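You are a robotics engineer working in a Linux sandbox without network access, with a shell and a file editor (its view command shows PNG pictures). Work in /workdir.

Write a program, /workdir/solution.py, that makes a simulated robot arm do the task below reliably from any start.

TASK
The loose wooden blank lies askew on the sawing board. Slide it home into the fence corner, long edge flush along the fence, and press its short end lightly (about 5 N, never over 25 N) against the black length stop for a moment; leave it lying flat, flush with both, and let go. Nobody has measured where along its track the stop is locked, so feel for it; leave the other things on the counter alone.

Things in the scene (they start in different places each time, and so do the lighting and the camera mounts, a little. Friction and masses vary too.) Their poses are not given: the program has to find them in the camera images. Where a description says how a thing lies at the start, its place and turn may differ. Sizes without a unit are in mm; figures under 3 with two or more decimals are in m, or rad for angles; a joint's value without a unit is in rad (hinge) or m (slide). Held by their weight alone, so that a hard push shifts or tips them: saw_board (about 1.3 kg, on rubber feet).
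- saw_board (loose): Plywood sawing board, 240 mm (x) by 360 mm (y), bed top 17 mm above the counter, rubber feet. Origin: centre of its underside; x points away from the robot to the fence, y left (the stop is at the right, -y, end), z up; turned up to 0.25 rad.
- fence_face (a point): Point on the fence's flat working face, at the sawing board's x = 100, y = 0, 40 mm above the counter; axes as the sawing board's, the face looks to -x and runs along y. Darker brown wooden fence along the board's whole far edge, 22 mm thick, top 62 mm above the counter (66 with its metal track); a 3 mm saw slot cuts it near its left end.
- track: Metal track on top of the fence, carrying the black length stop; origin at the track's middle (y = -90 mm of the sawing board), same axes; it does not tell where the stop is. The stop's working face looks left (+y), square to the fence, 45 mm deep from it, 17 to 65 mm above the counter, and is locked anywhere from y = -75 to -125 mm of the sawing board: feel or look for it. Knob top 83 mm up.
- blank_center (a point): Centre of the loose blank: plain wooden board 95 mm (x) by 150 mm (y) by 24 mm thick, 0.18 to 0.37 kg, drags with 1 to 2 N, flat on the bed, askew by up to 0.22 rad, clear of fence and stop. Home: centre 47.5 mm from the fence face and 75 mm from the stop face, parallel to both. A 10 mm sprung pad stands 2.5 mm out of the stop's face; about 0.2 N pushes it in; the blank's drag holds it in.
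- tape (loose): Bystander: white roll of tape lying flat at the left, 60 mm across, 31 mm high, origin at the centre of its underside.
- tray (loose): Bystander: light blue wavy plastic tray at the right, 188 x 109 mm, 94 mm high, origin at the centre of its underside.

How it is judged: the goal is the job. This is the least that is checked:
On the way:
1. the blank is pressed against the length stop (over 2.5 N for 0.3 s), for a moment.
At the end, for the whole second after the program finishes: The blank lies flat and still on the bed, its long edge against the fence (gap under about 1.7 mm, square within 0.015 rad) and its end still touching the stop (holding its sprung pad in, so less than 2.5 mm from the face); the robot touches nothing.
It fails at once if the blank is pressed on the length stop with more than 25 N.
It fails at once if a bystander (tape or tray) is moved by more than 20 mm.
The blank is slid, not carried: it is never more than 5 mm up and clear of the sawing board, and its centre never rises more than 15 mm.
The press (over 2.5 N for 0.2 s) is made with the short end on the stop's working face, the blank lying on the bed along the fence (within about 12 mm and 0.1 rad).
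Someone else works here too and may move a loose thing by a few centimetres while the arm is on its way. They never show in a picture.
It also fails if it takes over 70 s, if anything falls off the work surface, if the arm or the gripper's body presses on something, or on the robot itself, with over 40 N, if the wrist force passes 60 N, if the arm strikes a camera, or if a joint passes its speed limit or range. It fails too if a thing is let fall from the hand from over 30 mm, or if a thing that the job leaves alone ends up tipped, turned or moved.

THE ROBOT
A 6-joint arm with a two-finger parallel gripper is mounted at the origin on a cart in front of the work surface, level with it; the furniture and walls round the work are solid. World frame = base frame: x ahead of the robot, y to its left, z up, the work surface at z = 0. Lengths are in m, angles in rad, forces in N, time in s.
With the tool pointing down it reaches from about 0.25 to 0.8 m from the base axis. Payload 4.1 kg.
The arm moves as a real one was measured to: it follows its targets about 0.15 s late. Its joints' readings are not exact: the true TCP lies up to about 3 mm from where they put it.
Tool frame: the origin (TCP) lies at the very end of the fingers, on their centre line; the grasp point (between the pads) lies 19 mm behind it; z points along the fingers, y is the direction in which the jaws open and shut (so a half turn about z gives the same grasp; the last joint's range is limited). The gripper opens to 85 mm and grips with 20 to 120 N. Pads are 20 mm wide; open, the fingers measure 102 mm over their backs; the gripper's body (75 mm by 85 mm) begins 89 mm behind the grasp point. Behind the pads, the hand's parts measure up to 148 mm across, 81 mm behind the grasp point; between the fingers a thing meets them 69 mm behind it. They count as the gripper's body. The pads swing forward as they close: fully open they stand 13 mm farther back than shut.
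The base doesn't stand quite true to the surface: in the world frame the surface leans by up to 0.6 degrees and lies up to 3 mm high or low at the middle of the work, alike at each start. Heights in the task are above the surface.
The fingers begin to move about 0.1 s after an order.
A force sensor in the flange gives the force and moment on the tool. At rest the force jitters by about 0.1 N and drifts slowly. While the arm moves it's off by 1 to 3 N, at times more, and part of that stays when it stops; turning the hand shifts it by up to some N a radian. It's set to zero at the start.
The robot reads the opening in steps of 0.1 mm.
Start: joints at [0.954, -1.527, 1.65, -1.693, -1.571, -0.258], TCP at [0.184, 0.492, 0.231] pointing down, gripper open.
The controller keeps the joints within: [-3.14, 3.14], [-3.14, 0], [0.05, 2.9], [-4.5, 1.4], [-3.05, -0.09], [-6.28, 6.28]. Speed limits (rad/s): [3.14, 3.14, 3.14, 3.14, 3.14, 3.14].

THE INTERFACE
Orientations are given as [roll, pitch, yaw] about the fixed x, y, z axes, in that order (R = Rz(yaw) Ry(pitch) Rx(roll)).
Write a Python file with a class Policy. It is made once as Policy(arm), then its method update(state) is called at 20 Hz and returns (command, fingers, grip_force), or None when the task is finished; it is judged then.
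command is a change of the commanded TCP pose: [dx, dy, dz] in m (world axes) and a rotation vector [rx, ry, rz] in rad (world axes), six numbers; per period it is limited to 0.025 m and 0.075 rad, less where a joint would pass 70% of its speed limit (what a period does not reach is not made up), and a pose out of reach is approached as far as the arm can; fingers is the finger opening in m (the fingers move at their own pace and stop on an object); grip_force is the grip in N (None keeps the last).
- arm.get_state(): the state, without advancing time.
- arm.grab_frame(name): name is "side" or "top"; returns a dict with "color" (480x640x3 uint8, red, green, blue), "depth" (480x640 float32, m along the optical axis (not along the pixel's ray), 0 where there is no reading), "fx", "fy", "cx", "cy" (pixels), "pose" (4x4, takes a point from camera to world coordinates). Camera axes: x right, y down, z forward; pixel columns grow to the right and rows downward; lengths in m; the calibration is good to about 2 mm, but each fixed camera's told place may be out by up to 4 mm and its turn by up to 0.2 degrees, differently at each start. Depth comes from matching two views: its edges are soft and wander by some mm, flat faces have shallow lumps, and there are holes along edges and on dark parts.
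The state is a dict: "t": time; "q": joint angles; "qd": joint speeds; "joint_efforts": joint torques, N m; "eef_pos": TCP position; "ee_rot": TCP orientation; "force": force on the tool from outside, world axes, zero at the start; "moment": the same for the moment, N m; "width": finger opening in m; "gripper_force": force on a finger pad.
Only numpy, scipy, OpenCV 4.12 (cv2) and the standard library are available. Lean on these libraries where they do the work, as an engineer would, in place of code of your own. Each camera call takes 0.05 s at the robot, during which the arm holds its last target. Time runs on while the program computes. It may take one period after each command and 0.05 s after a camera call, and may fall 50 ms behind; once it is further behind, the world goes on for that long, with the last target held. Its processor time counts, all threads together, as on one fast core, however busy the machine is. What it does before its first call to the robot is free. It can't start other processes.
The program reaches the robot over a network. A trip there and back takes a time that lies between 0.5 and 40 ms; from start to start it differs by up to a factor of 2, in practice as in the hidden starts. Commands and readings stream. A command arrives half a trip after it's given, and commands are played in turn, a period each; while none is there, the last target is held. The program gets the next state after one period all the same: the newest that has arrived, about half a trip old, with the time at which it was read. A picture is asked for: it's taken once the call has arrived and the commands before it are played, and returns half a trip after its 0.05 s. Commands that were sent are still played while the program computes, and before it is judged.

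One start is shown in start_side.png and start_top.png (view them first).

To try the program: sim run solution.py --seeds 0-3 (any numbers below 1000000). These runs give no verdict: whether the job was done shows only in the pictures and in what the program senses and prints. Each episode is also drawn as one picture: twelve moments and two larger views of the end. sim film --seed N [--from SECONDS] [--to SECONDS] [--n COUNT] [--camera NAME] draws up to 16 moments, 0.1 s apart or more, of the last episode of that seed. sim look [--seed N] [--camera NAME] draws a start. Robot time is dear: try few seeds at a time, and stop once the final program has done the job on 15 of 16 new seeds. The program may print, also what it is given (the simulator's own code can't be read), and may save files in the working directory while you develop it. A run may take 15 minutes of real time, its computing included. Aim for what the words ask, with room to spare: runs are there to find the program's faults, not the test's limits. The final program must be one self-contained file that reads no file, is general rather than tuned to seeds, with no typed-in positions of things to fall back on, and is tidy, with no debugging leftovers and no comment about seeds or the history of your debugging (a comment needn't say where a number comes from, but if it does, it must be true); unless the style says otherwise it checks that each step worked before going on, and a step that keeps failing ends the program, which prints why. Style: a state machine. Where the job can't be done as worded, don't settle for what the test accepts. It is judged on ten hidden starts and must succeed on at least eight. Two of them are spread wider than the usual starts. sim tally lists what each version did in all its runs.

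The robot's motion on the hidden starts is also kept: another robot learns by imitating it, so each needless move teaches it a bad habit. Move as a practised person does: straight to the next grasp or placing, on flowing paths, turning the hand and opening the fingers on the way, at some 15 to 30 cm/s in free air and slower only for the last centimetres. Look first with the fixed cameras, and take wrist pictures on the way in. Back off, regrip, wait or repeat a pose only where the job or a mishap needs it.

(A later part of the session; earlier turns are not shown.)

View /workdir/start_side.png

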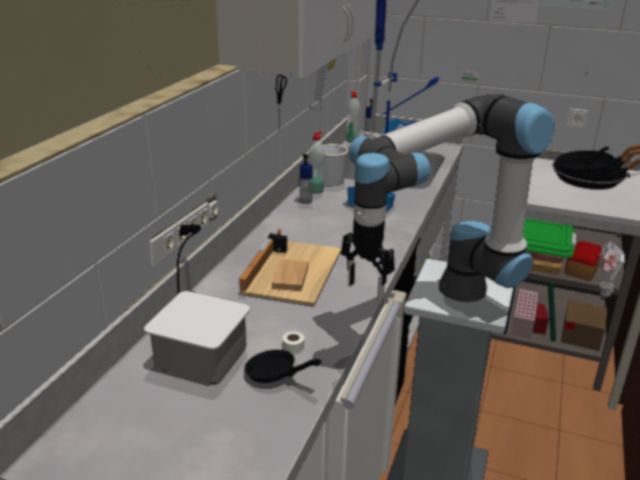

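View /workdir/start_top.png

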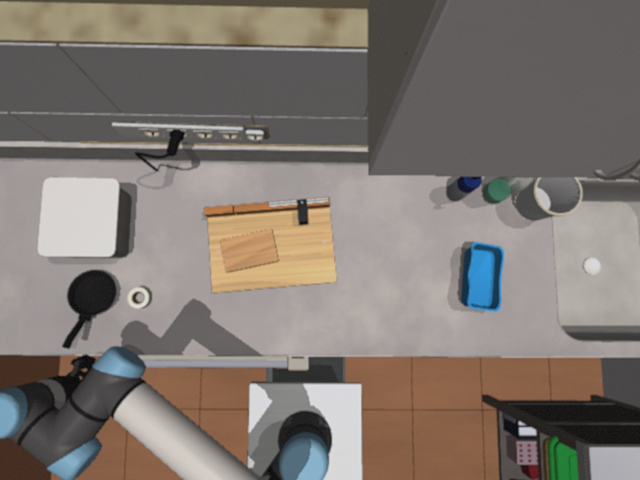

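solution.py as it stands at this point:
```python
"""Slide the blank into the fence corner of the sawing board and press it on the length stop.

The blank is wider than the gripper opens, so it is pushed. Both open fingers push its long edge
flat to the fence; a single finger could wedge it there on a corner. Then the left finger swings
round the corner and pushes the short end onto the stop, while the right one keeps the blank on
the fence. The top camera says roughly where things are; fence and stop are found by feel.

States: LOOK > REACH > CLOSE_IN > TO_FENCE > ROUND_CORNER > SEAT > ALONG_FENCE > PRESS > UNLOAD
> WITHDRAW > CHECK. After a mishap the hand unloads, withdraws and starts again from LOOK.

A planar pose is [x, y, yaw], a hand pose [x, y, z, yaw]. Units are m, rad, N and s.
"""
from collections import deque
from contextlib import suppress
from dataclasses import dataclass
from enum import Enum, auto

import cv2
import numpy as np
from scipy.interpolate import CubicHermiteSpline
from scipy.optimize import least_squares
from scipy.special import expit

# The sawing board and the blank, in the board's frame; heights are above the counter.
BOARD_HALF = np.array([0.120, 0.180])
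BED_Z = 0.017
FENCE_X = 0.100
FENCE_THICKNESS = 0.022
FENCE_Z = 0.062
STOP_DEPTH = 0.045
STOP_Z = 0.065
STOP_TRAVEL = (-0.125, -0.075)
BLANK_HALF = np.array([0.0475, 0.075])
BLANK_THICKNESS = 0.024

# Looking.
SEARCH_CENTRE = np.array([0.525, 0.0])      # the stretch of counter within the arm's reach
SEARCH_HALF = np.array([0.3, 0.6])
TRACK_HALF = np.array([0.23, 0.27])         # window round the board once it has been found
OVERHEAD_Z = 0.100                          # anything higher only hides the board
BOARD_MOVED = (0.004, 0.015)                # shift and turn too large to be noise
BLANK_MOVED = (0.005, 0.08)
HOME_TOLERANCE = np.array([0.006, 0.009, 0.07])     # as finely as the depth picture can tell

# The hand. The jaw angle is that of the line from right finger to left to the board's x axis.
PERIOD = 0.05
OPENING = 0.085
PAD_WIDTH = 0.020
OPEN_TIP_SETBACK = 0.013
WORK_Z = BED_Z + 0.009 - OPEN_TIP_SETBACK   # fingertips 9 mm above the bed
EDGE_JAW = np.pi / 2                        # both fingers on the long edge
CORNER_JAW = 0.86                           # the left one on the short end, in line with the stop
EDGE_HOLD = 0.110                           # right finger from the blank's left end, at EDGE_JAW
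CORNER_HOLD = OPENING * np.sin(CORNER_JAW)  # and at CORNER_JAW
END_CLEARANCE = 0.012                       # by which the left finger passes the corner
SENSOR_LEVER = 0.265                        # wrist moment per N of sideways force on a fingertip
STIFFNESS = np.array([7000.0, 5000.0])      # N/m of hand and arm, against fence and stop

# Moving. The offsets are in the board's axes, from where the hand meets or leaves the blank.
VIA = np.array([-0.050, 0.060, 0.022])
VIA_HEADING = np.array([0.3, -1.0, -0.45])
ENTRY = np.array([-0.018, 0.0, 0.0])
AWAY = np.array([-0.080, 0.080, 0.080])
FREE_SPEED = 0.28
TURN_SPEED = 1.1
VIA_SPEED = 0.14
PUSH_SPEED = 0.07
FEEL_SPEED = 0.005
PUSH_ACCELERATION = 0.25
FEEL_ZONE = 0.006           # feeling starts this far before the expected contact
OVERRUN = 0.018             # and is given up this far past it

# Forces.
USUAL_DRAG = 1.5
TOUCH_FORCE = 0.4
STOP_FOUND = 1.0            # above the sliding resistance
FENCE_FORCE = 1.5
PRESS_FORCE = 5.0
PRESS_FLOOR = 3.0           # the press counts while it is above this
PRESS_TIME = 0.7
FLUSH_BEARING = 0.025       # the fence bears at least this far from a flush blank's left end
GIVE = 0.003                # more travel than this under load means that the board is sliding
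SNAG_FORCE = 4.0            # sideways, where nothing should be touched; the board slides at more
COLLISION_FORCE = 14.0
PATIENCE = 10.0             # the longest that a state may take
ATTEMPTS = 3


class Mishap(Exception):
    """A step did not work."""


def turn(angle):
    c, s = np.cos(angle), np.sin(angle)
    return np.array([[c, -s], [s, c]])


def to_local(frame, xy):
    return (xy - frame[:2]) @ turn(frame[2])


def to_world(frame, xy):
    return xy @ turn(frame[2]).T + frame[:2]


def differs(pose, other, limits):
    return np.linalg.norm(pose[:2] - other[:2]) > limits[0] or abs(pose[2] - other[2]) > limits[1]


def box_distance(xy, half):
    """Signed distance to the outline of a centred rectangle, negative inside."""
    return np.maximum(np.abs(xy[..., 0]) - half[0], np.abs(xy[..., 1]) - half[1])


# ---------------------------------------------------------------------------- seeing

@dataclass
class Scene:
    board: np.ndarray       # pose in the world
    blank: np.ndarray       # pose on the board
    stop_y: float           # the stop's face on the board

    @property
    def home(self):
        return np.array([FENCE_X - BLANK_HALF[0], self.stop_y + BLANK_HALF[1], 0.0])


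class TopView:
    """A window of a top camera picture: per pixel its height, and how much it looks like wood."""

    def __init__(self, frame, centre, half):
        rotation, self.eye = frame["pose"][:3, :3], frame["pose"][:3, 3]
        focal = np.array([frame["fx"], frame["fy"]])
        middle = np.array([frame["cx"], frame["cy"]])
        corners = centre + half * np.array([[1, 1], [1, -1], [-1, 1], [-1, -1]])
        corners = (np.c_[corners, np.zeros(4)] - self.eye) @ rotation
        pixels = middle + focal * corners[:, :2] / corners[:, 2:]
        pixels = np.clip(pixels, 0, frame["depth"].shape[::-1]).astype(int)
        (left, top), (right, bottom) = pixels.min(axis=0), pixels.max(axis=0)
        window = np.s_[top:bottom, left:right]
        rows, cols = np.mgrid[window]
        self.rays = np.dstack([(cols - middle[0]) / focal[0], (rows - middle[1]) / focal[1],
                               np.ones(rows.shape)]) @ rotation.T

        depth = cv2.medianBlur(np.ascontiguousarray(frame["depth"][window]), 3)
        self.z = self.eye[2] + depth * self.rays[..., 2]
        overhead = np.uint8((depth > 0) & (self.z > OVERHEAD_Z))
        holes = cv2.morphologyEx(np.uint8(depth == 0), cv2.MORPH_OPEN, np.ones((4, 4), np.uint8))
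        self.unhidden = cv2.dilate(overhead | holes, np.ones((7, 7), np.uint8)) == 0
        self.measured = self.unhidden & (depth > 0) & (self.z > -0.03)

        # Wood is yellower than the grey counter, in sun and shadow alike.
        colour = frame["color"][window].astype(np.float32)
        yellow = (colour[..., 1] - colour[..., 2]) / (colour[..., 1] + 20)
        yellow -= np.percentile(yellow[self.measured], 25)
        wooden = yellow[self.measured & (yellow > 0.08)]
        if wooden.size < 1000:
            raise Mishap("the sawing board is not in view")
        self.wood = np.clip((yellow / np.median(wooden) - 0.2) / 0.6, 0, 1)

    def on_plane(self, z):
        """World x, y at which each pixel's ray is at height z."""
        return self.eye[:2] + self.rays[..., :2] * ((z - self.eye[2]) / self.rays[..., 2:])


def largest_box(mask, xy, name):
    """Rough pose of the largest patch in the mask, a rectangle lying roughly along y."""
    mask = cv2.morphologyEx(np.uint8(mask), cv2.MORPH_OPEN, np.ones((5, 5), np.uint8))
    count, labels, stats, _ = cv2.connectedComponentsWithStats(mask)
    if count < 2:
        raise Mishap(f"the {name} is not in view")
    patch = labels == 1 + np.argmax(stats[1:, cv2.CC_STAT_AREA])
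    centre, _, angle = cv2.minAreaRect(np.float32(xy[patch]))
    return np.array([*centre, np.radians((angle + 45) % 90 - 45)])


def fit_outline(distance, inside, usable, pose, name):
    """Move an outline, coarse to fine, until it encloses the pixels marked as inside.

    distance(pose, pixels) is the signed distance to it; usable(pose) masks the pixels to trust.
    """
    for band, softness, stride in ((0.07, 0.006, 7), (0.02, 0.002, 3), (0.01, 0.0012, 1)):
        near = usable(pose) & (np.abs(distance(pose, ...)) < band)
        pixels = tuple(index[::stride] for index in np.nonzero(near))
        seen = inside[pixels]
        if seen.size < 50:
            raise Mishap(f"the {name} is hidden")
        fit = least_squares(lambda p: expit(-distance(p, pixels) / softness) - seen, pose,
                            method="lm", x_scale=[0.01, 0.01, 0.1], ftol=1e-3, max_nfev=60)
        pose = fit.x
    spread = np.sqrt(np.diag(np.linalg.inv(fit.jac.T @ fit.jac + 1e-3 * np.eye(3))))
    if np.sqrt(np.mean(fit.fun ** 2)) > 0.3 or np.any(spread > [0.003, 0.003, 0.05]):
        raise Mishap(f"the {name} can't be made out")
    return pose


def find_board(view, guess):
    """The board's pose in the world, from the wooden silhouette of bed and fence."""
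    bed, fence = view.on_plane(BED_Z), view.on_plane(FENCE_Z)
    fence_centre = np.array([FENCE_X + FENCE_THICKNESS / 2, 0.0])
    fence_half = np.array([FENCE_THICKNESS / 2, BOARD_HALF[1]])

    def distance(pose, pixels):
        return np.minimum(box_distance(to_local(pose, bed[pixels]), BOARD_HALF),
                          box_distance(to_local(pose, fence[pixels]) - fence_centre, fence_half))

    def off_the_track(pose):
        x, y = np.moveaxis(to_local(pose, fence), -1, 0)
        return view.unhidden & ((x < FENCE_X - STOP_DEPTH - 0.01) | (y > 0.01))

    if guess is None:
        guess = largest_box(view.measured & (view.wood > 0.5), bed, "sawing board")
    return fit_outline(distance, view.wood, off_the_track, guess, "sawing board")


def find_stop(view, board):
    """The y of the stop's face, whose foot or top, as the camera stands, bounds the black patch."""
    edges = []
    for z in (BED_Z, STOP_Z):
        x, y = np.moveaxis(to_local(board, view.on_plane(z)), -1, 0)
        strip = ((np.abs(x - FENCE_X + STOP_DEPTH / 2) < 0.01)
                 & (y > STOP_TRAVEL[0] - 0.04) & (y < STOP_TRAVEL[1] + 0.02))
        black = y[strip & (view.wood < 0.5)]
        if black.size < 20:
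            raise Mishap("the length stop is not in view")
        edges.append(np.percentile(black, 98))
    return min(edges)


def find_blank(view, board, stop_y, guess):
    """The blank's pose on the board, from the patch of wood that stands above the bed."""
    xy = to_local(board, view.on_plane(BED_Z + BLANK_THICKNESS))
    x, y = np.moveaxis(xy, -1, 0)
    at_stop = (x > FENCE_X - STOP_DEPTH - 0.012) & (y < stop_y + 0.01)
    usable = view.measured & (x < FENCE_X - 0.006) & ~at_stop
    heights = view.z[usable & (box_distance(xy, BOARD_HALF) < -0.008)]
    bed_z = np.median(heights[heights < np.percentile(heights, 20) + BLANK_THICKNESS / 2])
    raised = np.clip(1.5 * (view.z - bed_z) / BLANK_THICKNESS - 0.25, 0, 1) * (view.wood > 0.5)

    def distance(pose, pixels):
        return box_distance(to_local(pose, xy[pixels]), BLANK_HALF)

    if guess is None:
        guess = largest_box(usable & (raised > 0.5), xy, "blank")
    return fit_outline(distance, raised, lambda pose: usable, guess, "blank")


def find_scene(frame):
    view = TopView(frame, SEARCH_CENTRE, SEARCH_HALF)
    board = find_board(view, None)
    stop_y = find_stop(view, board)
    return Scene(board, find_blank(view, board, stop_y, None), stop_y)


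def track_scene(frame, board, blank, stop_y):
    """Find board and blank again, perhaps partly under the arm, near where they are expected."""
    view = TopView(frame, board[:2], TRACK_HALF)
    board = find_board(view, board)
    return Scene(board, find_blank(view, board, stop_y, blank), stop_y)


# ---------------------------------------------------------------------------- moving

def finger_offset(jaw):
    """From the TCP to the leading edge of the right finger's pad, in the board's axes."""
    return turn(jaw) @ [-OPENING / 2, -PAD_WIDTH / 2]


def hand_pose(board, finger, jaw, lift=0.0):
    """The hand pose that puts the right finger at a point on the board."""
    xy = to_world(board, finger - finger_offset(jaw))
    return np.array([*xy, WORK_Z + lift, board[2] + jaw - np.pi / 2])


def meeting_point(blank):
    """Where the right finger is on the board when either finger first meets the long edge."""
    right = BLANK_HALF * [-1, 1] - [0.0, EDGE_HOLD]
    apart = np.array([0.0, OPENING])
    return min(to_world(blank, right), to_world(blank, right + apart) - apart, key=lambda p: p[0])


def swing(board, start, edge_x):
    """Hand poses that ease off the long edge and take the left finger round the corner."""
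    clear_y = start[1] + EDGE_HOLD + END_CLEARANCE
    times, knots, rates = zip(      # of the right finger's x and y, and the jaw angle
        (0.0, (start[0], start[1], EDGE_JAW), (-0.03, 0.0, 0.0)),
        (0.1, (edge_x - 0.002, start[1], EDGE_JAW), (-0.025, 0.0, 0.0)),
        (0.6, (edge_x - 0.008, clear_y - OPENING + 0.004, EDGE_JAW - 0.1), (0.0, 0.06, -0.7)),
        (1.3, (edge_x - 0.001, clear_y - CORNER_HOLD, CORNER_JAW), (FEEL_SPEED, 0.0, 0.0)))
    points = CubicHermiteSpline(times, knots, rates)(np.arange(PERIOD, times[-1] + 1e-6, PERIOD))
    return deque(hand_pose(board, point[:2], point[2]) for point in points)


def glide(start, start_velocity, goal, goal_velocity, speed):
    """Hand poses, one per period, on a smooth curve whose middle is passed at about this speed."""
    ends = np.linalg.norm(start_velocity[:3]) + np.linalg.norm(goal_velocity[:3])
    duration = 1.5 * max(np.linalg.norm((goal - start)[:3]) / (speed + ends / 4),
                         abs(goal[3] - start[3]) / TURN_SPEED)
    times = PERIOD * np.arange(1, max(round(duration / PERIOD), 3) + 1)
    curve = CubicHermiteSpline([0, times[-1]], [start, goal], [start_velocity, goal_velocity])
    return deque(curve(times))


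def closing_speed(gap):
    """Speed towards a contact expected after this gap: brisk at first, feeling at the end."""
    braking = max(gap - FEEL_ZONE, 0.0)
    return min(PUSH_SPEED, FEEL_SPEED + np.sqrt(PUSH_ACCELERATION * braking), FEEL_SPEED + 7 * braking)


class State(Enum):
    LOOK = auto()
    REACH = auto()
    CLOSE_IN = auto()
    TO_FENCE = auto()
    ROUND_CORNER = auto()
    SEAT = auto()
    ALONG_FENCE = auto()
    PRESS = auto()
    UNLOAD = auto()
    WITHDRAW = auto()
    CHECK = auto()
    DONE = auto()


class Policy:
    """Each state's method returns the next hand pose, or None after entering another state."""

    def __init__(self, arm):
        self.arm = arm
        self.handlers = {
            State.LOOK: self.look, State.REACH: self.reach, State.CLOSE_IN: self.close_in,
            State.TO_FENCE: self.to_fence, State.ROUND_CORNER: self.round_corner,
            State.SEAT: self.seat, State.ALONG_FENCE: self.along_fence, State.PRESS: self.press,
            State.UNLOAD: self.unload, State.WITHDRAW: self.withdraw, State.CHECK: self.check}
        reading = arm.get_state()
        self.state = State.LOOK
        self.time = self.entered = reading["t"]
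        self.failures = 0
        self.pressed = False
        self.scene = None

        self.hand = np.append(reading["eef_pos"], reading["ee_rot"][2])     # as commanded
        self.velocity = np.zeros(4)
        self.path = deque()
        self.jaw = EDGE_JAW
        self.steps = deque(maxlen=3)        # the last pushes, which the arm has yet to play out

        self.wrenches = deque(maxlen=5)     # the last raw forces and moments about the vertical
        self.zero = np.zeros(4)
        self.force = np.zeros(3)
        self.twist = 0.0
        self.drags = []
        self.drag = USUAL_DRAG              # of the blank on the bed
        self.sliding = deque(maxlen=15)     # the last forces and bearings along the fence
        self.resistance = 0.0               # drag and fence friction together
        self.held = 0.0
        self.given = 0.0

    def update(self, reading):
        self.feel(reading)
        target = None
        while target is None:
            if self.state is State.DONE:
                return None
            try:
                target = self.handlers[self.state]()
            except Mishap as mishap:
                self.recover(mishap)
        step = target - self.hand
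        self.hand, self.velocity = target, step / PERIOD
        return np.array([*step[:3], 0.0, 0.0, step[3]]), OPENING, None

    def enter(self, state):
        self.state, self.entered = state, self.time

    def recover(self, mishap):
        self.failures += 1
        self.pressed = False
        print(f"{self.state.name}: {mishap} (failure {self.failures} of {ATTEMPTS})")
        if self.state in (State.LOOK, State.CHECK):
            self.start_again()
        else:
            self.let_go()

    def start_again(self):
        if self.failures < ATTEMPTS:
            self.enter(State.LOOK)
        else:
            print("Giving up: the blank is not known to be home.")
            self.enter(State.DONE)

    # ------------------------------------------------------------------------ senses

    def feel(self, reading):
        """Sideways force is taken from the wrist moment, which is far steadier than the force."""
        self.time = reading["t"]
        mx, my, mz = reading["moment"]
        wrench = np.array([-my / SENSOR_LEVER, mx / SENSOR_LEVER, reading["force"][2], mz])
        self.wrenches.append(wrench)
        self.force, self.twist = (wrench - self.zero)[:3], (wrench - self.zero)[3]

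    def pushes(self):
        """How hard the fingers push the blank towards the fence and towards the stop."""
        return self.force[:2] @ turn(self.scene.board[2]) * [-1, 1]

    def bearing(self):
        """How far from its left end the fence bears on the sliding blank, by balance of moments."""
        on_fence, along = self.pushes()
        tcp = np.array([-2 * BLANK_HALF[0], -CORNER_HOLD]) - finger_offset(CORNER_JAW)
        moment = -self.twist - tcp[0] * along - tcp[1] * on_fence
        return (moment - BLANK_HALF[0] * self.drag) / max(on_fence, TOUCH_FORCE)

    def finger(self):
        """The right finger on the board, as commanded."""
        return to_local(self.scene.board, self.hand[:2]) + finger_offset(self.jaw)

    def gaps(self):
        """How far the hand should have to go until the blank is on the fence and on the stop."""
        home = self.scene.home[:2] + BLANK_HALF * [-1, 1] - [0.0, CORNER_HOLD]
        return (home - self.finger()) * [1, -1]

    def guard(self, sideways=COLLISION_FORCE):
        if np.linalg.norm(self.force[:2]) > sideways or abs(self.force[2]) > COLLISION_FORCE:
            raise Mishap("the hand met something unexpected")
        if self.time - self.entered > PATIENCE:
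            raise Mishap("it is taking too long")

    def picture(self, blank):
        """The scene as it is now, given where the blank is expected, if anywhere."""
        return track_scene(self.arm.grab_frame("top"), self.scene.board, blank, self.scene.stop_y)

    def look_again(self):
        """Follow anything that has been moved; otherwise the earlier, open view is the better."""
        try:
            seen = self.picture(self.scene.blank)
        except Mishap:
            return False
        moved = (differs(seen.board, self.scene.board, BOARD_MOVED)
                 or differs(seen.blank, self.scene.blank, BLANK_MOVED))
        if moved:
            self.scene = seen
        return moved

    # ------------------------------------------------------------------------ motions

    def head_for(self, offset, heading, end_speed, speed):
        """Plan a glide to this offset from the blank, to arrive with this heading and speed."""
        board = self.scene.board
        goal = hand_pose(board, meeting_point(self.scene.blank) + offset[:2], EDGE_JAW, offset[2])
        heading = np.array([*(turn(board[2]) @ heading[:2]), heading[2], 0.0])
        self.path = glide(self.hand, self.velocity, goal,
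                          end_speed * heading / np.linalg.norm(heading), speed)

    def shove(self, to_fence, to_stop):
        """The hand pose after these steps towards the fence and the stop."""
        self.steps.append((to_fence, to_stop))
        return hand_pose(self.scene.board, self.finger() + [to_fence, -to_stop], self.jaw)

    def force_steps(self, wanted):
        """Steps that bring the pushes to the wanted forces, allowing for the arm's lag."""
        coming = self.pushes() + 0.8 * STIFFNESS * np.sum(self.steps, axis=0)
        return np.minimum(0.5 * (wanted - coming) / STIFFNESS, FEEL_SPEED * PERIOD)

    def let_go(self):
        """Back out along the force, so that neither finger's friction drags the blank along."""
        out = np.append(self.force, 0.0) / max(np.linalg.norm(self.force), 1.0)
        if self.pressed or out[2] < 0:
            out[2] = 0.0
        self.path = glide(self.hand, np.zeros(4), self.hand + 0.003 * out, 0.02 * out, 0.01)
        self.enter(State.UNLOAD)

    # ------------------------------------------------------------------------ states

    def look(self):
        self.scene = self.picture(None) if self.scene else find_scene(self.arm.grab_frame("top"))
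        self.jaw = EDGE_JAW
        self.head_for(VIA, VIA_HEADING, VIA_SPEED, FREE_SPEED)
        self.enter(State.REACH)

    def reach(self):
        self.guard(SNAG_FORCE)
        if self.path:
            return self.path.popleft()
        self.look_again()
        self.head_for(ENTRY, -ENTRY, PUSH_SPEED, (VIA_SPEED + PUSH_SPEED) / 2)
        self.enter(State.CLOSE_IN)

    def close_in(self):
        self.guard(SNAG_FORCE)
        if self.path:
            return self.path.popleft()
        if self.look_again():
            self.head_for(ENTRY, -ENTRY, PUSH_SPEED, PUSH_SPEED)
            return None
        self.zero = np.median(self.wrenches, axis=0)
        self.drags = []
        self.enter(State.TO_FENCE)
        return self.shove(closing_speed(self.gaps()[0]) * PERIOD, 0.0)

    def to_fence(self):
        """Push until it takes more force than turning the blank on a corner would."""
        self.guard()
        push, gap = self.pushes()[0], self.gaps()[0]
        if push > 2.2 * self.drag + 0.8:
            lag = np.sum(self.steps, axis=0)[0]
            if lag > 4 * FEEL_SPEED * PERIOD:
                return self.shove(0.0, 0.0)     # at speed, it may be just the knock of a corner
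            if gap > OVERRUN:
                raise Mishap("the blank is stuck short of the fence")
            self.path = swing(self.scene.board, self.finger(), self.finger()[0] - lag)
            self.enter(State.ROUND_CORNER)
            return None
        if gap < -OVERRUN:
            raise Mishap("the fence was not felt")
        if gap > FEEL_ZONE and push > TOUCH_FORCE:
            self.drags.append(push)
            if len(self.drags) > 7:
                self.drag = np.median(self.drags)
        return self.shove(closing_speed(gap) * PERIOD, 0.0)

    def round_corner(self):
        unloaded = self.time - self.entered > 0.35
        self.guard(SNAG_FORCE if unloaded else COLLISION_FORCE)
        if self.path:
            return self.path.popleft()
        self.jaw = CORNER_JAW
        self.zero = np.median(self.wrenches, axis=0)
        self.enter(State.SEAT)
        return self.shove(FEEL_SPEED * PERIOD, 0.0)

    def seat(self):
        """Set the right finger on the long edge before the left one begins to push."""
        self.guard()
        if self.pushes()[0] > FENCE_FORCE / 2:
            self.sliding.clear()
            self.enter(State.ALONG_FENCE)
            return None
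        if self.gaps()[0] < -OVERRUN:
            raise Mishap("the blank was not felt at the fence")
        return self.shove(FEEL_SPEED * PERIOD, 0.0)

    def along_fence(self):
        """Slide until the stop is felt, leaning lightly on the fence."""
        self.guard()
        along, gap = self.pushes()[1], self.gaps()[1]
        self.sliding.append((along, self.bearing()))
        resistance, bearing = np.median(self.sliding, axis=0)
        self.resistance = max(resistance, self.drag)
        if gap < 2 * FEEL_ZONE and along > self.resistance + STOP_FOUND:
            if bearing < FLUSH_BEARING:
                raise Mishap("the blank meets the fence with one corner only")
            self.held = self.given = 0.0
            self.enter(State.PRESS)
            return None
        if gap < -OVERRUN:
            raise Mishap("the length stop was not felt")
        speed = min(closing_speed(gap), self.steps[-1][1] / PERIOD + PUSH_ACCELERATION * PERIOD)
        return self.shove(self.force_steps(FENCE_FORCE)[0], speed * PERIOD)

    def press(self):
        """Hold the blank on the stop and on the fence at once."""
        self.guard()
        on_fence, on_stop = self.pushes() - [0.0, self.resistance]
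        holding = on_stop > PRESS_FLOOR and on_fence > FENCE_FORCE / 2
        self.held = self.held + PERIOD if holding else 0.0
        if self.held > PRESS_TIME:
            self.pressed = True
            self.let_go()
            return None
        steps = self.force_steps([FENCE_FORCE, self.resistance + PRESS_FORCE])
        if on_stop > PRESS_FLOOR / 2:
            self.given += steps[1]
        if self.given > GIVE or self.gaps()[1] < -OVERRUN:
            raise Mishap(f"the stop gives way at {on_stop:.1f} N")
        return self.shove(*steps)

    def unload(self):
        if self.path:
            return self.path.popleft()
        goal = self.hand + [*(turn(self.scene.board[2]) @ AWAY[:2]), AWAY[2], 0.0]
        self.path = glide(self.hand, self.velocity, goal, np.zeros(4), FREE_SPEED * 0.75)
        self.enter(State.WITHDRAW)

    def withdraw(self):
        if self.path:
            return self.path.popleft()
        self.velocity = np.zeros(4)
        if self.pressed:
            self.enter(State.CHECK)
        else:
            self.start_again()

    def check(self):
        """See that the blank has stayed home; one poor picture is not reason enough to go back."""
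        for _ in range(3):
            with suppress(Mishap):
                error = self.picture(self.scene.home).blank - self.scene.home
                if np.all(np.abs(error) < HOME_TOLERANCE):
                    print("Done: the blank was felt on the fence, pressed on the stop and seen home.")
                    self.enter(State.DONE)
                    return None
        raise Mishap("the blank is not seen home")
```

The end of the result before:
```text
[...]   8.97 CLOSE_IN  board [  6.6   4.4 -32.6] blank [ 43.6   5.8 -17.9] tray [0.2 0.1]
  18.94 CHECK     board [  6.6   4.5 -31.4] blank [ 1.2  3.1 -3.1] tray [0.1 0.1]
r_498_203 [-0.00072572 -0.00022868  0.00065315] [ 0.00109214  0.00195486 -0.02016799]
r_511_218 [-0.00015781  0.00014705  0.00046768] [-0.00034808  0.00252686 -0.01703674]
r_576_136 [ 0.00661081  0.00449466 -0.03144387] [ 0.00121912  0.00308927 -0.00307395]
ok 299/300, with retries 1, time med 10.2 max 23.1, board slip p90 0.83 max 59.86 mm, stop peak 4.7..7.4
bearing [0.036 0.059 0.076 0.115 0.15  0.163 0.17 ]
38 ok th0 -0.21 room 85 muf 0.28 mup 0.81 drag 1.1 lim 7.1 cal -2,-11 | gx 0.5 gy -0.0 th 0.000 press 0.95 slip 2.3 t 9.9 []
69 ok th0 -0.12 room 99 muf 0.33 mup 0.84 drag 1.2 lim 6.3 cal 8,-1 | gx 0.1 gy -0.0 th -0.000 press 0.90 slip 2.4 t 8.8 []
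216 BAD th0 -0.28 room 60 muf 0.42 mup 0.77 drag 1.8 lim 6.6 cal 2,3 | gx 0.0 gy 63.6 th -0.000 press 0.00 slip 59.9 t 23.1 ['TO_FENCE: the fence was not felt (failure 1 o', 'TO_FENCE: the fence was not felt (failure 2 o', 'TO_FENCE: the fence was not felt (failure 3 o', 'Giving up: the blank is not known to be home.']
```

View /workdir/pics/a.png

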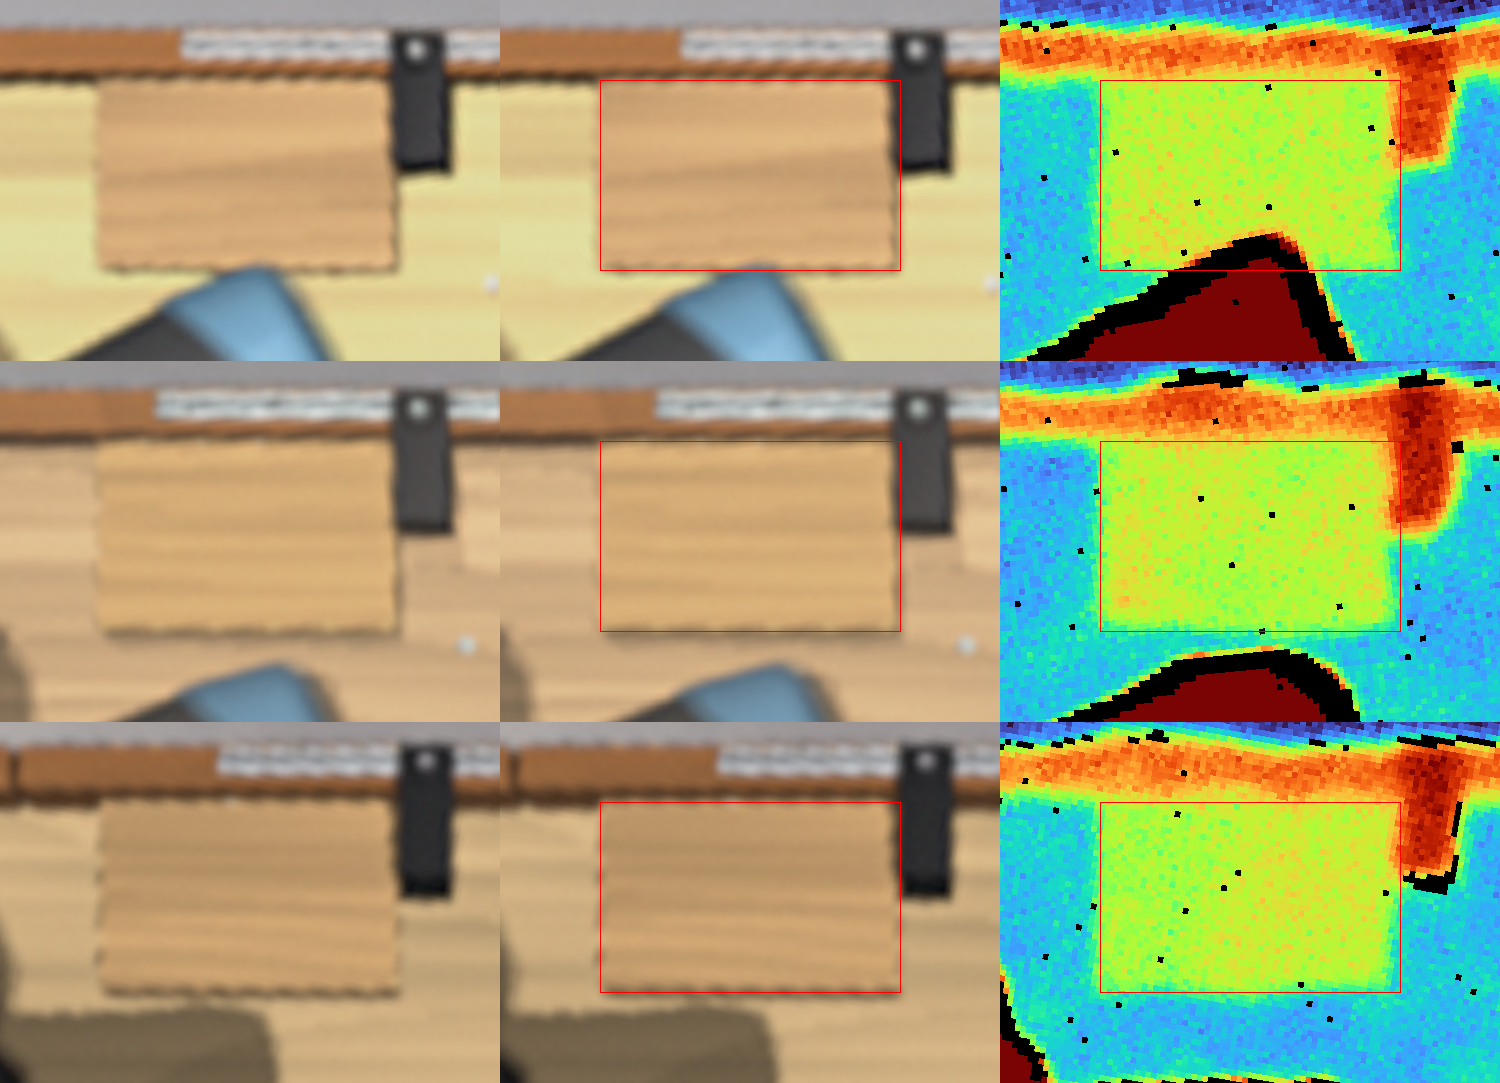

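```bash
cd /workdir; python3 - <<'E'
src=open('solution.py').read()
def rep(a,b):
    global src
    assert src.count(a)==1,(a,src.count(a)); src=src.replace(a,b)
rep("if push > 2.2 * self.drag + 0.8:","if push > min(TURNING_DRAGS * self.drag + 2 * TOUCH_FORCE, FIRM_FORCE):")
rep("TOUCH_FORCE = 0.4\n","TOUCH_FORCE = 0.4\nTURNING_DRAGS = 2.2         # turning the blank on a corner takes up to this many times its drag\nFIRM_FORCE = 4.8            # a little less than slides the whole board\n")
rep("SNAG_FORCE = 4.0            # sideways, where nothing should be touched; the board slides at more","SNAG_FORCE = 3.5            # sideways, where nothing should be touched")
rep("BLANK_MOVED = (0.005, 0.08)","BLANK_MOVED = (0.007, 0.12)")
rep("FEEL_SPEED = 0.005\n","FEEL_SPEED = 0.005\nSEAT_SPEED = 0.004\n")
rep("FREE_SPEED = 0.28\n","FREE_SPEED = 0.28\nAWAY_SPEED = 0.21\n"); rep("FREE_SPEED * 0.75","AWAY_SPEED")
src=src.replace("self.shove(FEEL_SPEED * PERIOD, 0.0)","self.shove(SEAT_SPEED * PERIOD, 0.0)").replace("CORNER_JAW), (FEEL_SPEED, 0.0, 0.0))","CORNER_JAW), (SEAT_SPEED, 0.0, 0.0))")
rep("""            self.pressed = True
""","""            print(f"Pressed with {on_stop:.1f} N on the stop and {on_fence:.1f} N on the fence.")
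            self.pressed = True
""")
rep('"Done: the blank was felt on the fence, pressed on the stop and seen home."','"Done: the blank is seen home."')
open('solution.py','w').write(src)
E
awk 'length>100{print FILENAME": "FNR": "length}' solution.py; cat solution.py; OMP_NUM_THREADS=1 python3 dev/bench.py "run(300,T=30,seed=2,wide=1.3)"
```

```text
solution.py: 311: 103
"""Slide the blank into the fence corner of the sawing board and press it on the length stop.

The blank is wider than the gripper opens, so it is pushed. Both open fingers push its long edge
flat to the fence; a single finger could wedge it there on a corner. Then the left finger swings
round the corner and pushes the short end onto the stop, while the right one keeps the blank on
the fence. The top camera says roughly where things are; fence and stop are found by feel.

States: LOOK > REACH > CLOSE_IN > TO_FENCE > ROUND_CORNER > SEAT > ALONG_FENCE > PRESS > UNLOAD
> WITHDRAW > CHECK. After a mishap the hand unloads, withdraws and starts again from LOOK.

A planar pose is [x, y, yaw], a hand pose [x, y, z, yaw]. Units are m, rad, N and s.
"""
from collections import deque
from contextlib import suppress
from dataclasses import dataclass
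from enum import Enum, auto

import cv2
import numpy as np
from scipy.interpolate import CubicHermiteSpline
from scipy.optimize import least_squares
from scipy.special import expit

# The sawing board and the blank, in the board's frame; heights are above the counter.
BOARD_HALF = np.array([0.120, 0.180])
BED_Z = 0.017
FENCE_X = 0.100
FENCE_THICKNESS = 0.022
FENCE_Z = 0.062
STOP_DEPTH = 0.045
STOP_Z = 0.065
STOP_TRAVEL = (-0.125, -0.075)
BLANK_HALF = np.array([0.0475, 0.075])
BLANK_THICKNESS = 0.024

# Looking.
SEARCH_CENTRE = np.array([0.525, 0.0])      # the stretch of counter within the arm's reach
SEARCH_HALF = np.array([0.3, 0.6])
TRACK_HALF = np.array([0.23, 0.27])         # window round the board once it has been found
OVERHEAD_Z = 0.100                          # anything higher only hides the board
BOARD_MOVED = (0.004, 0.015)                # shift and turn too large to be noise
BLANK_MOVED = (0.007, 0.12)
HOME_TOLERANCE = np.array([0.006, 0.009, 0.07])     # as finely as the depth picture can tell

# The hand. The jaw angle is that of the line from right finger to left to the board's x axis.
PERIOD = 0.05
OPENING = 0.085
PAD_WIDTH = 0.020
OPEN_TIP_SETBACK = 0.013
WORK_Z = BED_Z + 0.009 - OPEN_TIP_SETBACK   # fingertips 9 mm above the bed
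EDGE_JAW = np.pi / 2                        # both fingers on the long edge
CORNER_JAW = 0.86                           # the left one on the short end, in line with the stop
EDGE_HOLD = 0.110                           # right finger from the blank's left end, at EDGE_JAW
CORNER_HOLD = OPENING * np.sin(CORNER_JAW)  # and at CORNER_JAW
END_CLEARANCE = 0.012                       # by which the left finger passes the corner
SENSOR_LEVER = 0.265                        # wrist moment per N of sideways force on a fingertip
STIFFNESS = np.array([7000.0, 5000.0])      # N/m of hand and arm, against fence and stop

# Moving. The offsets are in the board's axes, from where the hand meets or leaves the blank.
VIA = np.array([-0.050, 0.060, 0.022])
VIA_HEADING = np.array([0.3, -1.0, -0.45])
ENTRY = np.array([-0.018, 0.0, 0.0])
AWAY = np.array([-0.080, 0.080, 0.080])
FREE_SPEED = 0.28
AWAY_SPEED = 0.21
TURN_SPEED = 1.1
VIA_SPEED = 0.14
PUSH_SPEED = 0.07
FEEL_SPEED = 0.005
SEAT_SPEED = 0.004
PUSH_ACCELERATION = 0.25
FEEL_ZONE = 0.006           # feeling starts this far before the expected contact
OVERRUN = 0.018             # and is given up this far past it

# Forces.
USUAL_DRAG = 1.5
TOUCH_FORCE = 0.4
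TURNING_DRAGS = 2.2         # turning the blank on a corner takes up to this many times its drag
FIRM_FORCE = 4.8            # a little less than slides the whole board
STOP_FOUND = 1.0            # above the sliding resistance
FENCE_FORCE = 1.5
PRESS_FORCE = 5.0
PRESS_FLOOR = 3.0           # the press counts while it is above this
PRESS_TIME = 0.7
FLUSH_BEARING = 0.025       # the fence bears at least this far from a flush blank's left end
GIVE = 0.003                # more travel than this under load means that the board is sliding
SNAG_FORCE = 3.5            # sideways, where nothing should be touched
COLLISION_FORCE = 14.0
PATIENCE = 10.0             # the longest that a state may take
ATTEMPTS = 3


class Mishap(Exception):
    """A step did not work."""


def turn(angle):
    c, s = np.cos(angle), np.sin(angle)
    return np.array([[c, -s], [s, c]])


def to_local(frame, xy):
    return (xy - frame[:2]) @ turn(frame[2])


def to_world(frame, xy):
    return xy @ turn(frame[2]).T + frame[:2]


def differs(pose, other, limits):
    return np.linalg.norm(pose[:2] - other[:2]) > limits[0] or abs(pose[2] - other[2]) > limits[1]


def box_distance(xy, half):
    """Signed distance to the outline of a centred rectangle, negative inside."""
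    return np.maximum(np.abs(xy[..., 0]) - half[0], np.abs(xy[..., 1]) - half[1])


# ---------------------------------------------------------------------------- seeing

@dataclass
class Scene:
    board: np.ndarray       # pose in the world
    blank: np.ndarray       # pose on the board
    stop_y: float           # the stop's face on the board

    @property
    def home(self):
        return np.array([FENCE_X - BLANK_HALF[0], self.stop_y + BLANK_HALF[1], 0.0])


class TopView:
    """A window of a top camera picture: per pixel its height, and how much it looks like wood."""

    def __init__(self, frame, centre, half):
        rotation, self.eye = frame["pose"][:3, :3], frame["pose"][:3, 3]
        focal = np.array([frame["fx"], frame["fy"]])
        middle = np.array([frame["cx"], frame["cy"]])
        corners = centre + half * np.array([[1, 1], [1, -1], [-1, 1], [-1, -1]])
        corners = (np.c_[corners, np.zeros(4)] - self.eye) @ rotation
        pixels = middle + focal * corners[:, :2] / corners[:, 2:]
        pixels = np.clip(pixels, 0, frame["depth"].shape[::-1]).astype(int)
        (left, top), (right, bottom) = pixels.min(axis=0), pixels.max(axis=0)
        window = np.s_[top:bottom, left:right]
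        rows, cols = np.mgrid[window]
        self.rays = np.dstack([(cols - middle[0]) / focal[0], (rows - middle[1]) / focal[1],
                               np.ones(rows.shape)]) @ rotation.T

        depth = cv2.medianBlur(np.ascontiguousarray(frame["depth"][window]), 3)
        self.z = self.eye[2] + depth * self.rays[..., 2]
        overhead = np.uint8((depth > 0) & (self.z > OVERHEAD_Z))
        holes = cv2.morphologyEx(np.uint8(depth == 0), cv2.MORPH_OPEN, np.ones((4, 4), np.uint8))
        self.unhidden = cv2.dilate(overhead | holes, np.ones((7, 7), np.uint8)) == 0
        self.measured = self.unhidden & (depth > 0) & (self.z > -0.03)

        # Wood is yellower than the grey counter, in sun and shadow alike.
        colour = frame["color"][window].astype(np.float32)
        yellow = (colour[..., 1] - colour[..., 2]) / (colour[..., 1] + 20)
        yellow -= np.percentile(yellow[self.measured], 25)
        wooden = yellow[self.measured & (yellow > 0.08)]
        if wooden.size < 1000:
            raise Mishap("the sawing board is not in view")
        self.wood = np.clip((yellow / np.median(wooden) - 0.2) / 0.6, 0, 1)

    def on_plane(self, z):
        """World x, y at which each pixel's ray is at height z."""
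        return self.eye[:2] + self.rays[..., :2] * ((z - self.eye[2]) / self.rays[..., 2:])


def largest_box(mask, xy, name):
    """Rough pose of the largest patch in the mask, a rectangle lying roughly along y."""
    mask = cv2.morphologyEx(np.uint8(mask), cv2.MORPH_OPEN, np.ones((5, 5), np.uint8))
    count, labels, stats, _ = cv2.connectedComponentsWithStats(mask)
    if count < 2:
        raise Mishap(f"the {name} is not in view")
    patch = labels == 1 + np.argmax(stats[1:, cv2.CC_STAT_AREA])
    centre, _, angle = cv2.minAreaRect(np.float32(xy[patch]))
    return np.array([*centre, np.radians((angle + 45) % 90 - 45)])


def fit_outline(distance, inside, usable, pose, name):
    """Move an outline, coarse to fine, until it encloses the pixels marked as inside.

    distance(pose, pixels) is the signed distance to it; usable(pose) masks the pixels to trust.
    """
    for band, softness, stride in ((0.07, 0.006, 7), (0.02, 0.002, 3), (0.01, 0.0012, 1)):
        near = usable(pose) & (np.abs(distance(pose, ...)) < band)
        pixels = tuple(index[::stride] for index in np.nonzero(near))
        seen = inside[pixels]
        if seen.size < 50:
            raise Mishap(f"the {name} is hidden")
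        fit = least_squares(lambda p: expit(-distance(p, pixels) / softness) - seen, pose,
                            method="lm", x_scale=[0.01, 0.01, 0.1], ftol=1e-3, max_nfev=60)
        pose = fit.x
    spread = np.sqrt(np.diag(np.linalg.inv(fit.jac.T @ fit.jac + 1e-3 * np.eye(3))))
    if np.sqrt(np.mean(fit.fun ** 2)) > 0.3 or np.any(spread > [0.003, 0.003, 0.05]):
        raise Mishap(f"the {name} can't be made out")
    return pose


def find_board(view, guess):
    """The board's pose in the world, from the wooden silhouette of bed and fence."""
    bed, fence = view.on_plane(BED_Z), view.on_plane(FENCE_Z)
    fence_centre = np.array([FENCE_X + FENCE_THICKNESS / 2, 0.0])
    fence_half = np.array([FENCE_THICKNESS / 2, BOARD_HALF[1]])

    def distance(pose, pixels):
        return np.minimum(box_distance(to_local(pose, bed[pixels]), BOARD_HALF),
                          box_distance(to_local(pose, fence[pixels]) - fence_centre, fence_half))

    def off_the_track(pose):
        x, y = np.moveaxis(to_local(pose, fence), -1, 0)
        return view.unhidden & ((x < FENCE_X - STOP_DEPTH - 0.01) | (y > 0.01))

    if guess is None:
        guess = largest_box(view.measured & (view.wood > 0.5), bed, "sawing board")
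    return fit_outline(distance, view.wood, off_the_track, guess, "sawing board")


def find_stop(view, board):
    """The y of the stop's face, whose foot or top, as the camera stands, bounds the black patch."""
    edges = []
    for z in (BED_Z, STOP_Z):
        x, y = np.moveaxis(to_local(board, view.on_plane(z)), -1, 0)
        strip = ((np.abs(x - FENCE_X + STOP_DEPTH / 2) < 0.01)
                 & (y > STOP_TRAVEL[0] - 0.04) & (y < STOP_TRAVEL[1] + 0.02))
        black = y[strip & (view.wood < 0.5)]
        if black.size < 20:
            raise Mishap("the length stop is not in view")
        edges.append(np.percentile(black, 98))
    return min(edges)


def find_blank(view, board, stop_y, guess):
    """The blank's pose on the board, from the patch of wood that stands above the bed."""
    xy = to_local(board, view.on_plane(BED_Z + BLANK_THICKNESS))
    x, y = np.moveaxis(xy, -1, 0)
    at_stop = (x > FENCE_X - STOP_DEPTH - 0.012) & (y < stop_y + 0.01)
    usable = view.measured & (x < FENCE_X - 0.006) & ~at_stop
    heights = view.z[usable & (box_distance(xy, BOARD_HALF) < -0.008)]
    bed_z = np.median(heights[heights < np.percentile(heights, 20) + BLANK_THICKNESS / 2])
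    raised = np.clip(1.5 * (view.z - bed_z) / BLANK_THICKNESS - 0.25, 0, 1) * (view.wood > 0.5)

    def distance(pose, pixels):
        return box_distance(to_local(pose, xy[pixels]), BLANK_HALF)

    if guess is None:
        guess = largest_box(usable & (raised > 0.5), xy, "blank")
    return fit_outline(distance, raised, lambda pose: usable, guess, "blank")


def find_scene(frame):
    view = TopView(frame, SEARCH_CENTRE, SEARCH_HALF)
    board = find_board(view, None)
    stop_y = find_stop(view, board)
    return Scene(board, find_blank(view, board, stop_y, None), stop_y)


def track_scene(frame, board, blank, stop_y):
    """Find board and blank again, perhaps partly under the arm, near where they are expected."""
    view = TopView(frame, board[:2], TRACK_HALF)
    board = find_board(view, board)
    return Scene(board, find_blank(view, board, stop_y, blank), stop_y)


# ---------------------------------------------------------------------------- moving

def finger_offset(jaw):
    """From the TCP to the leading edge of the right finger's pad, in the board's axes."""
    return turn(jaw) @ [-OPENING / 2, -PAD_WIDTH / 2]


def hand_pose(board, finger, jaw, lift=0.0):
    """The hand pose that puts the right finger at a point on the board."""
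    xy = to_world(board, finger - finger_offset(jaw))
    return np.array([*xy, WORK_Z + lift, board[2] + jaw - np.pi / 2])


def meeting_point(blank):
    """Where the right finger is on the board when either finger first meets the long edge."""
    right = BLANK_HALF * [-1, 1] - [0.0, EDGE_HOLD]
    apart = np.array([0.0, OPENING])
    return min(to_world(blank, right), to_world(blank, right + apart) - apart, key=lambda p: p[0])


def swing(board, start, edge_x):
    """Hand poses that ease off the long edge and take the left finger round the corner."""
    clear_y = start[1] + EDGE_HOLD + END_CLEARANCE
    times, knots, rates = zip(      # of the right finger's x and y, and the jaw angle
        (0.0, (start[0], start[1], EDGE_JAW), (-0.03, 0.0, 0.0)),
        (0.1, (edge_x - 0.002, start[1], EDGE_JAW), (-0.025, 0.0, 0.0)),
        (0.6, (edge_x - 0.008, clear_y - OPENING + 0.004, EDGE_JAW - 0.1), (0.0, 0.06, -0.7)),
        (1.3, (edge_x - 0.001, clear_y - CORNER_HOLD, CORNER_JAW), (SEAT_SPEED, 0.0, 0.0)))
    points = CubicHermiteSpline(times, knots, rates)(np.arange(PERIOD, times[-1] + 1e-6, PERIOD))
    return deque(hand_pose(board, point[:2], point[2]) for point in points)


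def glide(start, start_velocity, goal, goal_velocity, speed):
    """Hand poses, one per period, on a smooth curve whose middle is passed at about this speed."""
    ends = np.linalg.norm(start_velocity[:3]) + np.linalg.norm(goal_velocity[:3])
    duration = 1.5 * max(np.linalg.norm((goal - start)[:3]) / (speed + ends / 4),
                         abs(goal[3] - start[3]) / TURN_SPEED)
    times = PERIOD * np.arange(1, max(round(duration / PERIOD), 3) + 1)
    curve = CubicHermiteSpline([0, times[-1]], [start, goal], [start_velocity, goal_velocity])
    return deque(curve(times))


def closing_speed(gap):
    """Speed towards a contact expected after this gap: brisk at first, feeling at the end."""
    braking = max(gap - FEEL_ZONE, 0.0)
    return min(PUSH_SPEED, FEEL_SPEED + np.sqrt(PUSH_ACCELERATION * braking), FEEL_SPEED + 7 * braking)


class State(Enum):
    LOOK = auto()
    REACH = auto()
    CLOSE_IN = auto()
    TO_FENCE = auto()
    ROUND_CORNER = auto()
    SEAT = auto()
    ALONG_FENCE = auto()
    PRESS = auto()
    UNLOAD = auto()
    WITHDRAW = auto()
    CHECK = auto()
    DONE = auto()


class Policy:
    """Each state's method returns the next hand pose, or None after entering another state."""

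    def __init__(self, arm):
        self.arm = arm
        self.handlers = {
            State.LOOK: self.look, State.REACH: self.reach, State.CLOSE_IN: self.close_in,
            State.TO_FENCE: self.to_fence, State.ROUND_CORNER: self.round_corner,
            State.SEAT: self.seat, State.ALONG_FENCE: self.along_fence, State.PRESS: self.press,
            State.UNLOAD: self.unload, State.WITHDRAW: self.withdraw, State.CHECK: self.check}
        reading = arm.get_state()
        self.state = State.LOOK
        self.time = self.entered = reading["t"]
        self.failures = 0
        self.pressed = False
        self.scene = None

        self.hand = np.append(reading["eef_pos"], reading["ee_rot"][2])     # as commanded
        self.velocity = np.zeros(4)
        self.path = deque()
        self.jaw = EDGE_JAW
        self.steps = deque(maxlen=3)        # the last pushes, which the arm has yet to play out

        self.wrenches = deque(maxlen=5)     # the last raw forces and moments about the vertical
        self.zero = np.zeros(4)
        self.force = np.zeros(3)
        self.twist = 0.0
        self.drags = []
        self.drag = USUAL_DRAG              # of the blank on the bed
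        self.sliding = deque(maxlen=15)     # the last forces and bearings along the fence
        self.resistance = 0.0               # drag and fence friction together
        self.held = 0.0
        self.given = 0.0

    def update(self, reading):
        self.feel(reading)
        target = None
        while target is None:
            if self.state is State.DONE:
                return None
            try:
                target = self.handlers[self.state]()
            except Mishap as mishap:
                self.recover(mishap)
        step = target - self.hand
        self.hand, self.velocity = target, step / PERIOD
        return np.array([*step[:3], 0.0, 0.0, step[3]]), OPENING, None

    def enter(self, state):
        self.state, self.entered = state, self.time

    def recover(self, mishap):
        self.failures += 1
        self.pressed = False
        print(f"{self.state.name}: {mishap} (failure {self.failures} of {ATTEMPTS})")
        if self.state in (State.LOOK, State.CHECK):
            self.start_again()
        else:
            self.let_go()

    def start_again(self):
        if self.failures < ATTEMPTS:
            self.enter(State.LOOK)
        else:
            print("Giving up: the blank is not known to be home.")
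            self.enter(State.DONE)

    # ------------------------------------------------------------------------ senses

    def feel(self, reading):
        """Sideways force is taken from the wrist moment, which is far steadier than the force."""
        self.time = reading["t"]
        mx, my, mz = reading["moment"]
        wrench = np.array([-my / SENSOR_LEVER, mx / SENSOR_LEVER, reading["force"][2], mz])
        self.wrenches.append(wrench)
        self.force, self.twist = (wrench - self.zero)[:3], (wrench - self.zero)[3]

    def pushes(self):
        """How hard the fingers push the blank towards the fence and towards the stop."""
        return self.force[:2] @ turn(self.scene.board[2]) * [-1, 1]

    def bearing(self):
        """How far from its left end the fence bears on the sliding blank, by balance of moments."""
        on_fence, along = self.pushes()
        tcp = np.array([-2 * BLANK_HALF[0], -CORNER_HOLD]) - finger_offset(CORNER_JAW)
        moment = -self.twist - tcp[0] * along - tcp[1] * on_fence
        return (moment - BLANK_HALF[0] * self.drag) / max(on_fence, TOUCH_FORCE)

    def finger(self):
        """The right finger on the board, as commanded."""
        return to_local(self.scene.board, self.hand[:2]) + finger_offset(self.jaw)

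    def gaps(self):
        """How far the hand should have to go until the blank is on the fence and on the stop."""
        home = self.scene.home[:2] + BLANK_HALF * [-1, 1] - [0.0, CORNER_HOLD]
        return (home - self.finger()) * [1, -1]

    def guard(self, sideways=COLLISION_FORCE):
        if np.linalg.norm(self.force[:2]) > sideways or abs(self.force[2]) > COLLISION_FORCE:
            raise Mishap("the hand met something unexpected")
        if self.time - self.entered > PATIENCE:
            raise Mishap("it is taking too long")

    def picture(self, blank):
        """The scene as it is now, given where the blank is expected, if anywhere."""
        return track_scene(self.arm.grab_frame("top"), self.scene.board, blank, self.scene.stop_y)

    def look_again(self):
        """Follow anything that has been moved; otherwise the earlier, open view is the better."""
        try:
            seen = self.picture(self.scene.blank)
        except Mishap:
            return False
        moved = (differs(seen.board, self.scene.board, BOARD_MOVED)
                 or differs(seen.blank, self.scene.blank, BLANK_MOVED))
        if moved:
            self.scene = seen
        return moved

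    # ------------------------------------------------------------------------ motions

    def head_for(self, offset, heading, end_speed, speed):
        """Plan a glide to this offset from the blank, to arrive with this heading and speed."""
        board = self.scene.board
        goal = hand_pose(board, meeting_point(self.scene.blank) + offset[:2], EDGE_JAW, offset[2])
        heading = np.array([*(turn(board[2]) @ heading[:2]), heading[2], 0.0])
        self.path = glide(self.hand, self.velocity, goal,
                          end_speed * heading / np.linalg.norm(heading), speed)

    def shove(self, to_fence, to_stop):
        """The hand pose after these steps towards the fence and the stop."""
        self.steps.append((to_fence, to_stop))
        return hand_pose(self.scene.board, self.finger() + [to_fence, -to_stop], self.jaw)

    def force_steps(self, wanted):
        """Steps that bring the pushes to the wanted forces, allowing for the arm's lag."""
        coming = self.pushes() + 0.8 * STIFFNESS * np.sum(self.steps, axis=0)
        return np.minimum(0.5 * (wanted - coming) / STIFFNESS, FEEL_SPEED * PERIOD)

    def let_go(self):
        """Back out along the force, so that neither finger's friction drags the blank along."""
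        out = np.append(self.force, 0.0) / max(np.linalg.norm(self.force), 1.0)
        if self.pressed or out[2] < 0:
            out[2] = 0.0
        self.path = glide(self.hand, np.zeros(4), self.hand + 0.003 * out, 0.02 * out, 0.01)
        self.enter(State.UNLOAD)

    # ------------------------------------------------------------------------ states

    def look(self):
        self.scene = self.picture(None) if self.scene else find_scene(self.arm.grab_frame("top"))
        self.jaw = EDGE_JAW
        self.head_for(VIA, VIA_HEADING, VIA_SPEED, FREE_SPEED)
        self.enter(State.REACH)

    def reach(self):
        self.guard(SNAG_FORCE)
        if self.path:
            return self.path.popleft()
        self.look_again()
        self.head_for(ENTRY, -ENTRY, PUSH_SPEED, (VIA_SPEED + PUSH_SPEED) / 2)
        self.enter(State.CLOSE_IN)

    def close_in(self):
        self.guard(SNAG_FORCE)
        if self.path:
            return self.path.popleft()
        if self.look_again():
            self.head_for(ENTRY, -ENTRY, PUSH_SPEED, PUSH_SPEED)
            return None
        self.zero = np.median(self.wrenches, axis=0)
        self.drags = []
        self.enter(State.TO_FENCE)
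        return self.shove(closing_speed(self.gaps()[0]) * PERIOD, 0.0)

    def to_fence(self):
        """Push until it takes more force than turning the blank on a corner would."""
        self.guard()
        push, gap = self.pushes()[0], self.gaps()[0]
        if push > min(TURNING_DRAGS * self.drag + 2 * TOUCH_FORCE, FIRM_FORCE):
            lag = np.sum(self.steps, axis=0)[0]
            if lag > 4 * FEEL_SPEED * PERIOD:
                return self.shove(0.0, 0.0)     # at speed, it may be just the knock of a corner
            if gap > OVERRUN:
                raise Mishap("the blank is stuck short of the fence")
            self.path = swing(self.scene.board, self.finger(), self.finger()[0] - lag)
            self.enter(State.ROUND_CORNER)
            return None
        if gap < -OVERRUN:
            raise Mishap("the fence was not felt")
        if gap > FEEL_ZONE and push > TOUCH_FORCE:
            self.drags.append(push)
            if len(self.drags) > 7:
                self.drag = np.median(self.drags)
        return self.shove(closing_speed(gap) * PERIOD, 0.0)

    def round_corner(self):
        unloaded = self.time - self.entered > 0.35
        self.guard(SNAG_FORCE if unloaded else COLLISION_FORCE)
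        if self.path:
            return self.path.popleft()
        self.jaw = CORNER_JAW
        self.zero = np.median(self.wrenches, axis=0)
        self.enter(State.SEAT)
        return self.shove(SEAT_SPEED * PERIOD, 0.0)

    def seat(self):
        """Set the right finger on the long edge before the left one begins to push."""
        self.guard()
        if self.pushes()[0] > FENCE_FORCE / 2:
            self.sliding.clear()
            self.enter(State.ALONG_FENCE)
            return None
        if self.gaps()[0] < -OVERRUN:
            raise Mishap("the blank was not felt at the fence")
        return self.shove(SEAT_SPEED * PERIOD, 0.0)

    def along_fence(self):
        """Slide until the stop is felt, leaning lightly on the fence."""
        self.guard()
        along, gap = self.pushes()[1], self.gaps()[1]
        self.sliding.append((along, self.bearing()))
        resistance, bearing = np.median(self.sliding, axis=0)
        self.resistance = max(resistance, self.drag)
        if gap < 2 * FEEL_ZONE and along > self.resistance + STOP_FOUND:
            if bearing < FLUSH_BEARING:
                raise Mishap("the blank meets the fence with one corner only")
            self.held = self.given = 0.0
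            self.enter(State.PRESS)
            return None
        if gap < -OVERRUN:
            raise Mishap("the length stop was not felt")
        speed = min(closing_speed(gap), self.steps[-1][1] / PERIOD + PUSH_ACCELERATION * PERIOD)
        return self.shove(self.force_steps(FENCE_FORCE)[0], speed * PERIOD)

    def press(self):
        """Hold the blank on the stop and on the fence at once."""
        self.guard()
        on_fence, on_stop = self.pushes() - [0.0, self.resistance]
        holding = on_stop > PRESS_FLOOR and on_fence > FENCE_FORCE / 2
        self.held = self.held + PERIOD if holding else 0.0
        if self.held > PRESS_TIME:
            print(f"Pressed with {on_stop:.1f} N on the stop and {on_fence:.1f} N on the fence.")
            self.pressed = True
            self.let_go()
            return None
        steps = self.force_steps([FENCE_FORCE, self.resistance + PRESS_FORCE])
        if on_stop > PRESS_FLOOR / 2:
            self.given += steps[1]
        if self.given > GIVE or self.gaps()[1] < -OVERRUN:
            raise Mishap(f"the stop gives way at {on_stop:.1f} N")
        return self.shove(*steps)

    def unload(self):
        if self.path:
            return self.path.popleft()
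        goal = self.hand + [*(turn(self.scene.board[2]) @ AWAY[:2]), AWAY[2], 0.0]
        self.path = glide(self.hand, self.velocity, goal, np.zeros(4), AWAY_SPEED)
        self.enter(State.WITHDRAW)

    def withdraw(self):
        if self.path:
            return self.path.popleft()
        self.velocity = np.zeros(4)
        if self.pressed:
            self.enter(State.CHECK)
        else:
            self.start_again()

    def check(self):
        """See that the blank has stayed home; one poor picture is not reason enough to go back."""
        for _ in range(3):
            with suppress(Mishap):
                error = self.picture(self.scene.home).blank - self.scene.home
                if np.all(np.abs(error) < HOME_TOLERANCE):
                    print("Done: the blank is seen home.")
                    self.enter(State.DONE)
                    return None
        raise Mishap("the blank is not seen home")
ok 299/300, with retries 2, time med 10.2 max 16.4, board slip p90 0.82 max 11.27 mm, stop peak 4.7..7.4
bearing [0.03  0.057 0.073 0.113 0.152 0.163 0.173]
38 BAD th0 -0.21 room 85 muf 0.28 mup 0.81 drag 1.1 lim 7.1 cal -2,-11 | gx 0.5 gy -0.0 th 0.001 press 0.95 slip 11.3 t 15.4 ['ROUND_CORNER: the hand met something unexpect', 'Pressed with 5.1 N on the stop and 1.6 N on t']
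69 ok th0 -0.12 room 99 muf 0.33 mup 0.84 drag 1.2 lim 6.3 cal 8,-1 | gx 0.1 gy -0.0 th -0.000 press 0.90 slip 2.4 t 8.9 ['Pressed with 4.5 N on the stop and 1.4 N on t']
104 ok th0 -0.21 room 55 muf 0.41 mup 1.18 drag 1.9 lim 6.9 cal 1,-6 | gx 0.0 gy 0.0 th 0.000 press 0.90 slip 0.4 t 16.4 ['ALONG_FENCE: the blank meets the fence with o', 'Pressed with 5.0 N on the stop and 1.5 N on t']
```

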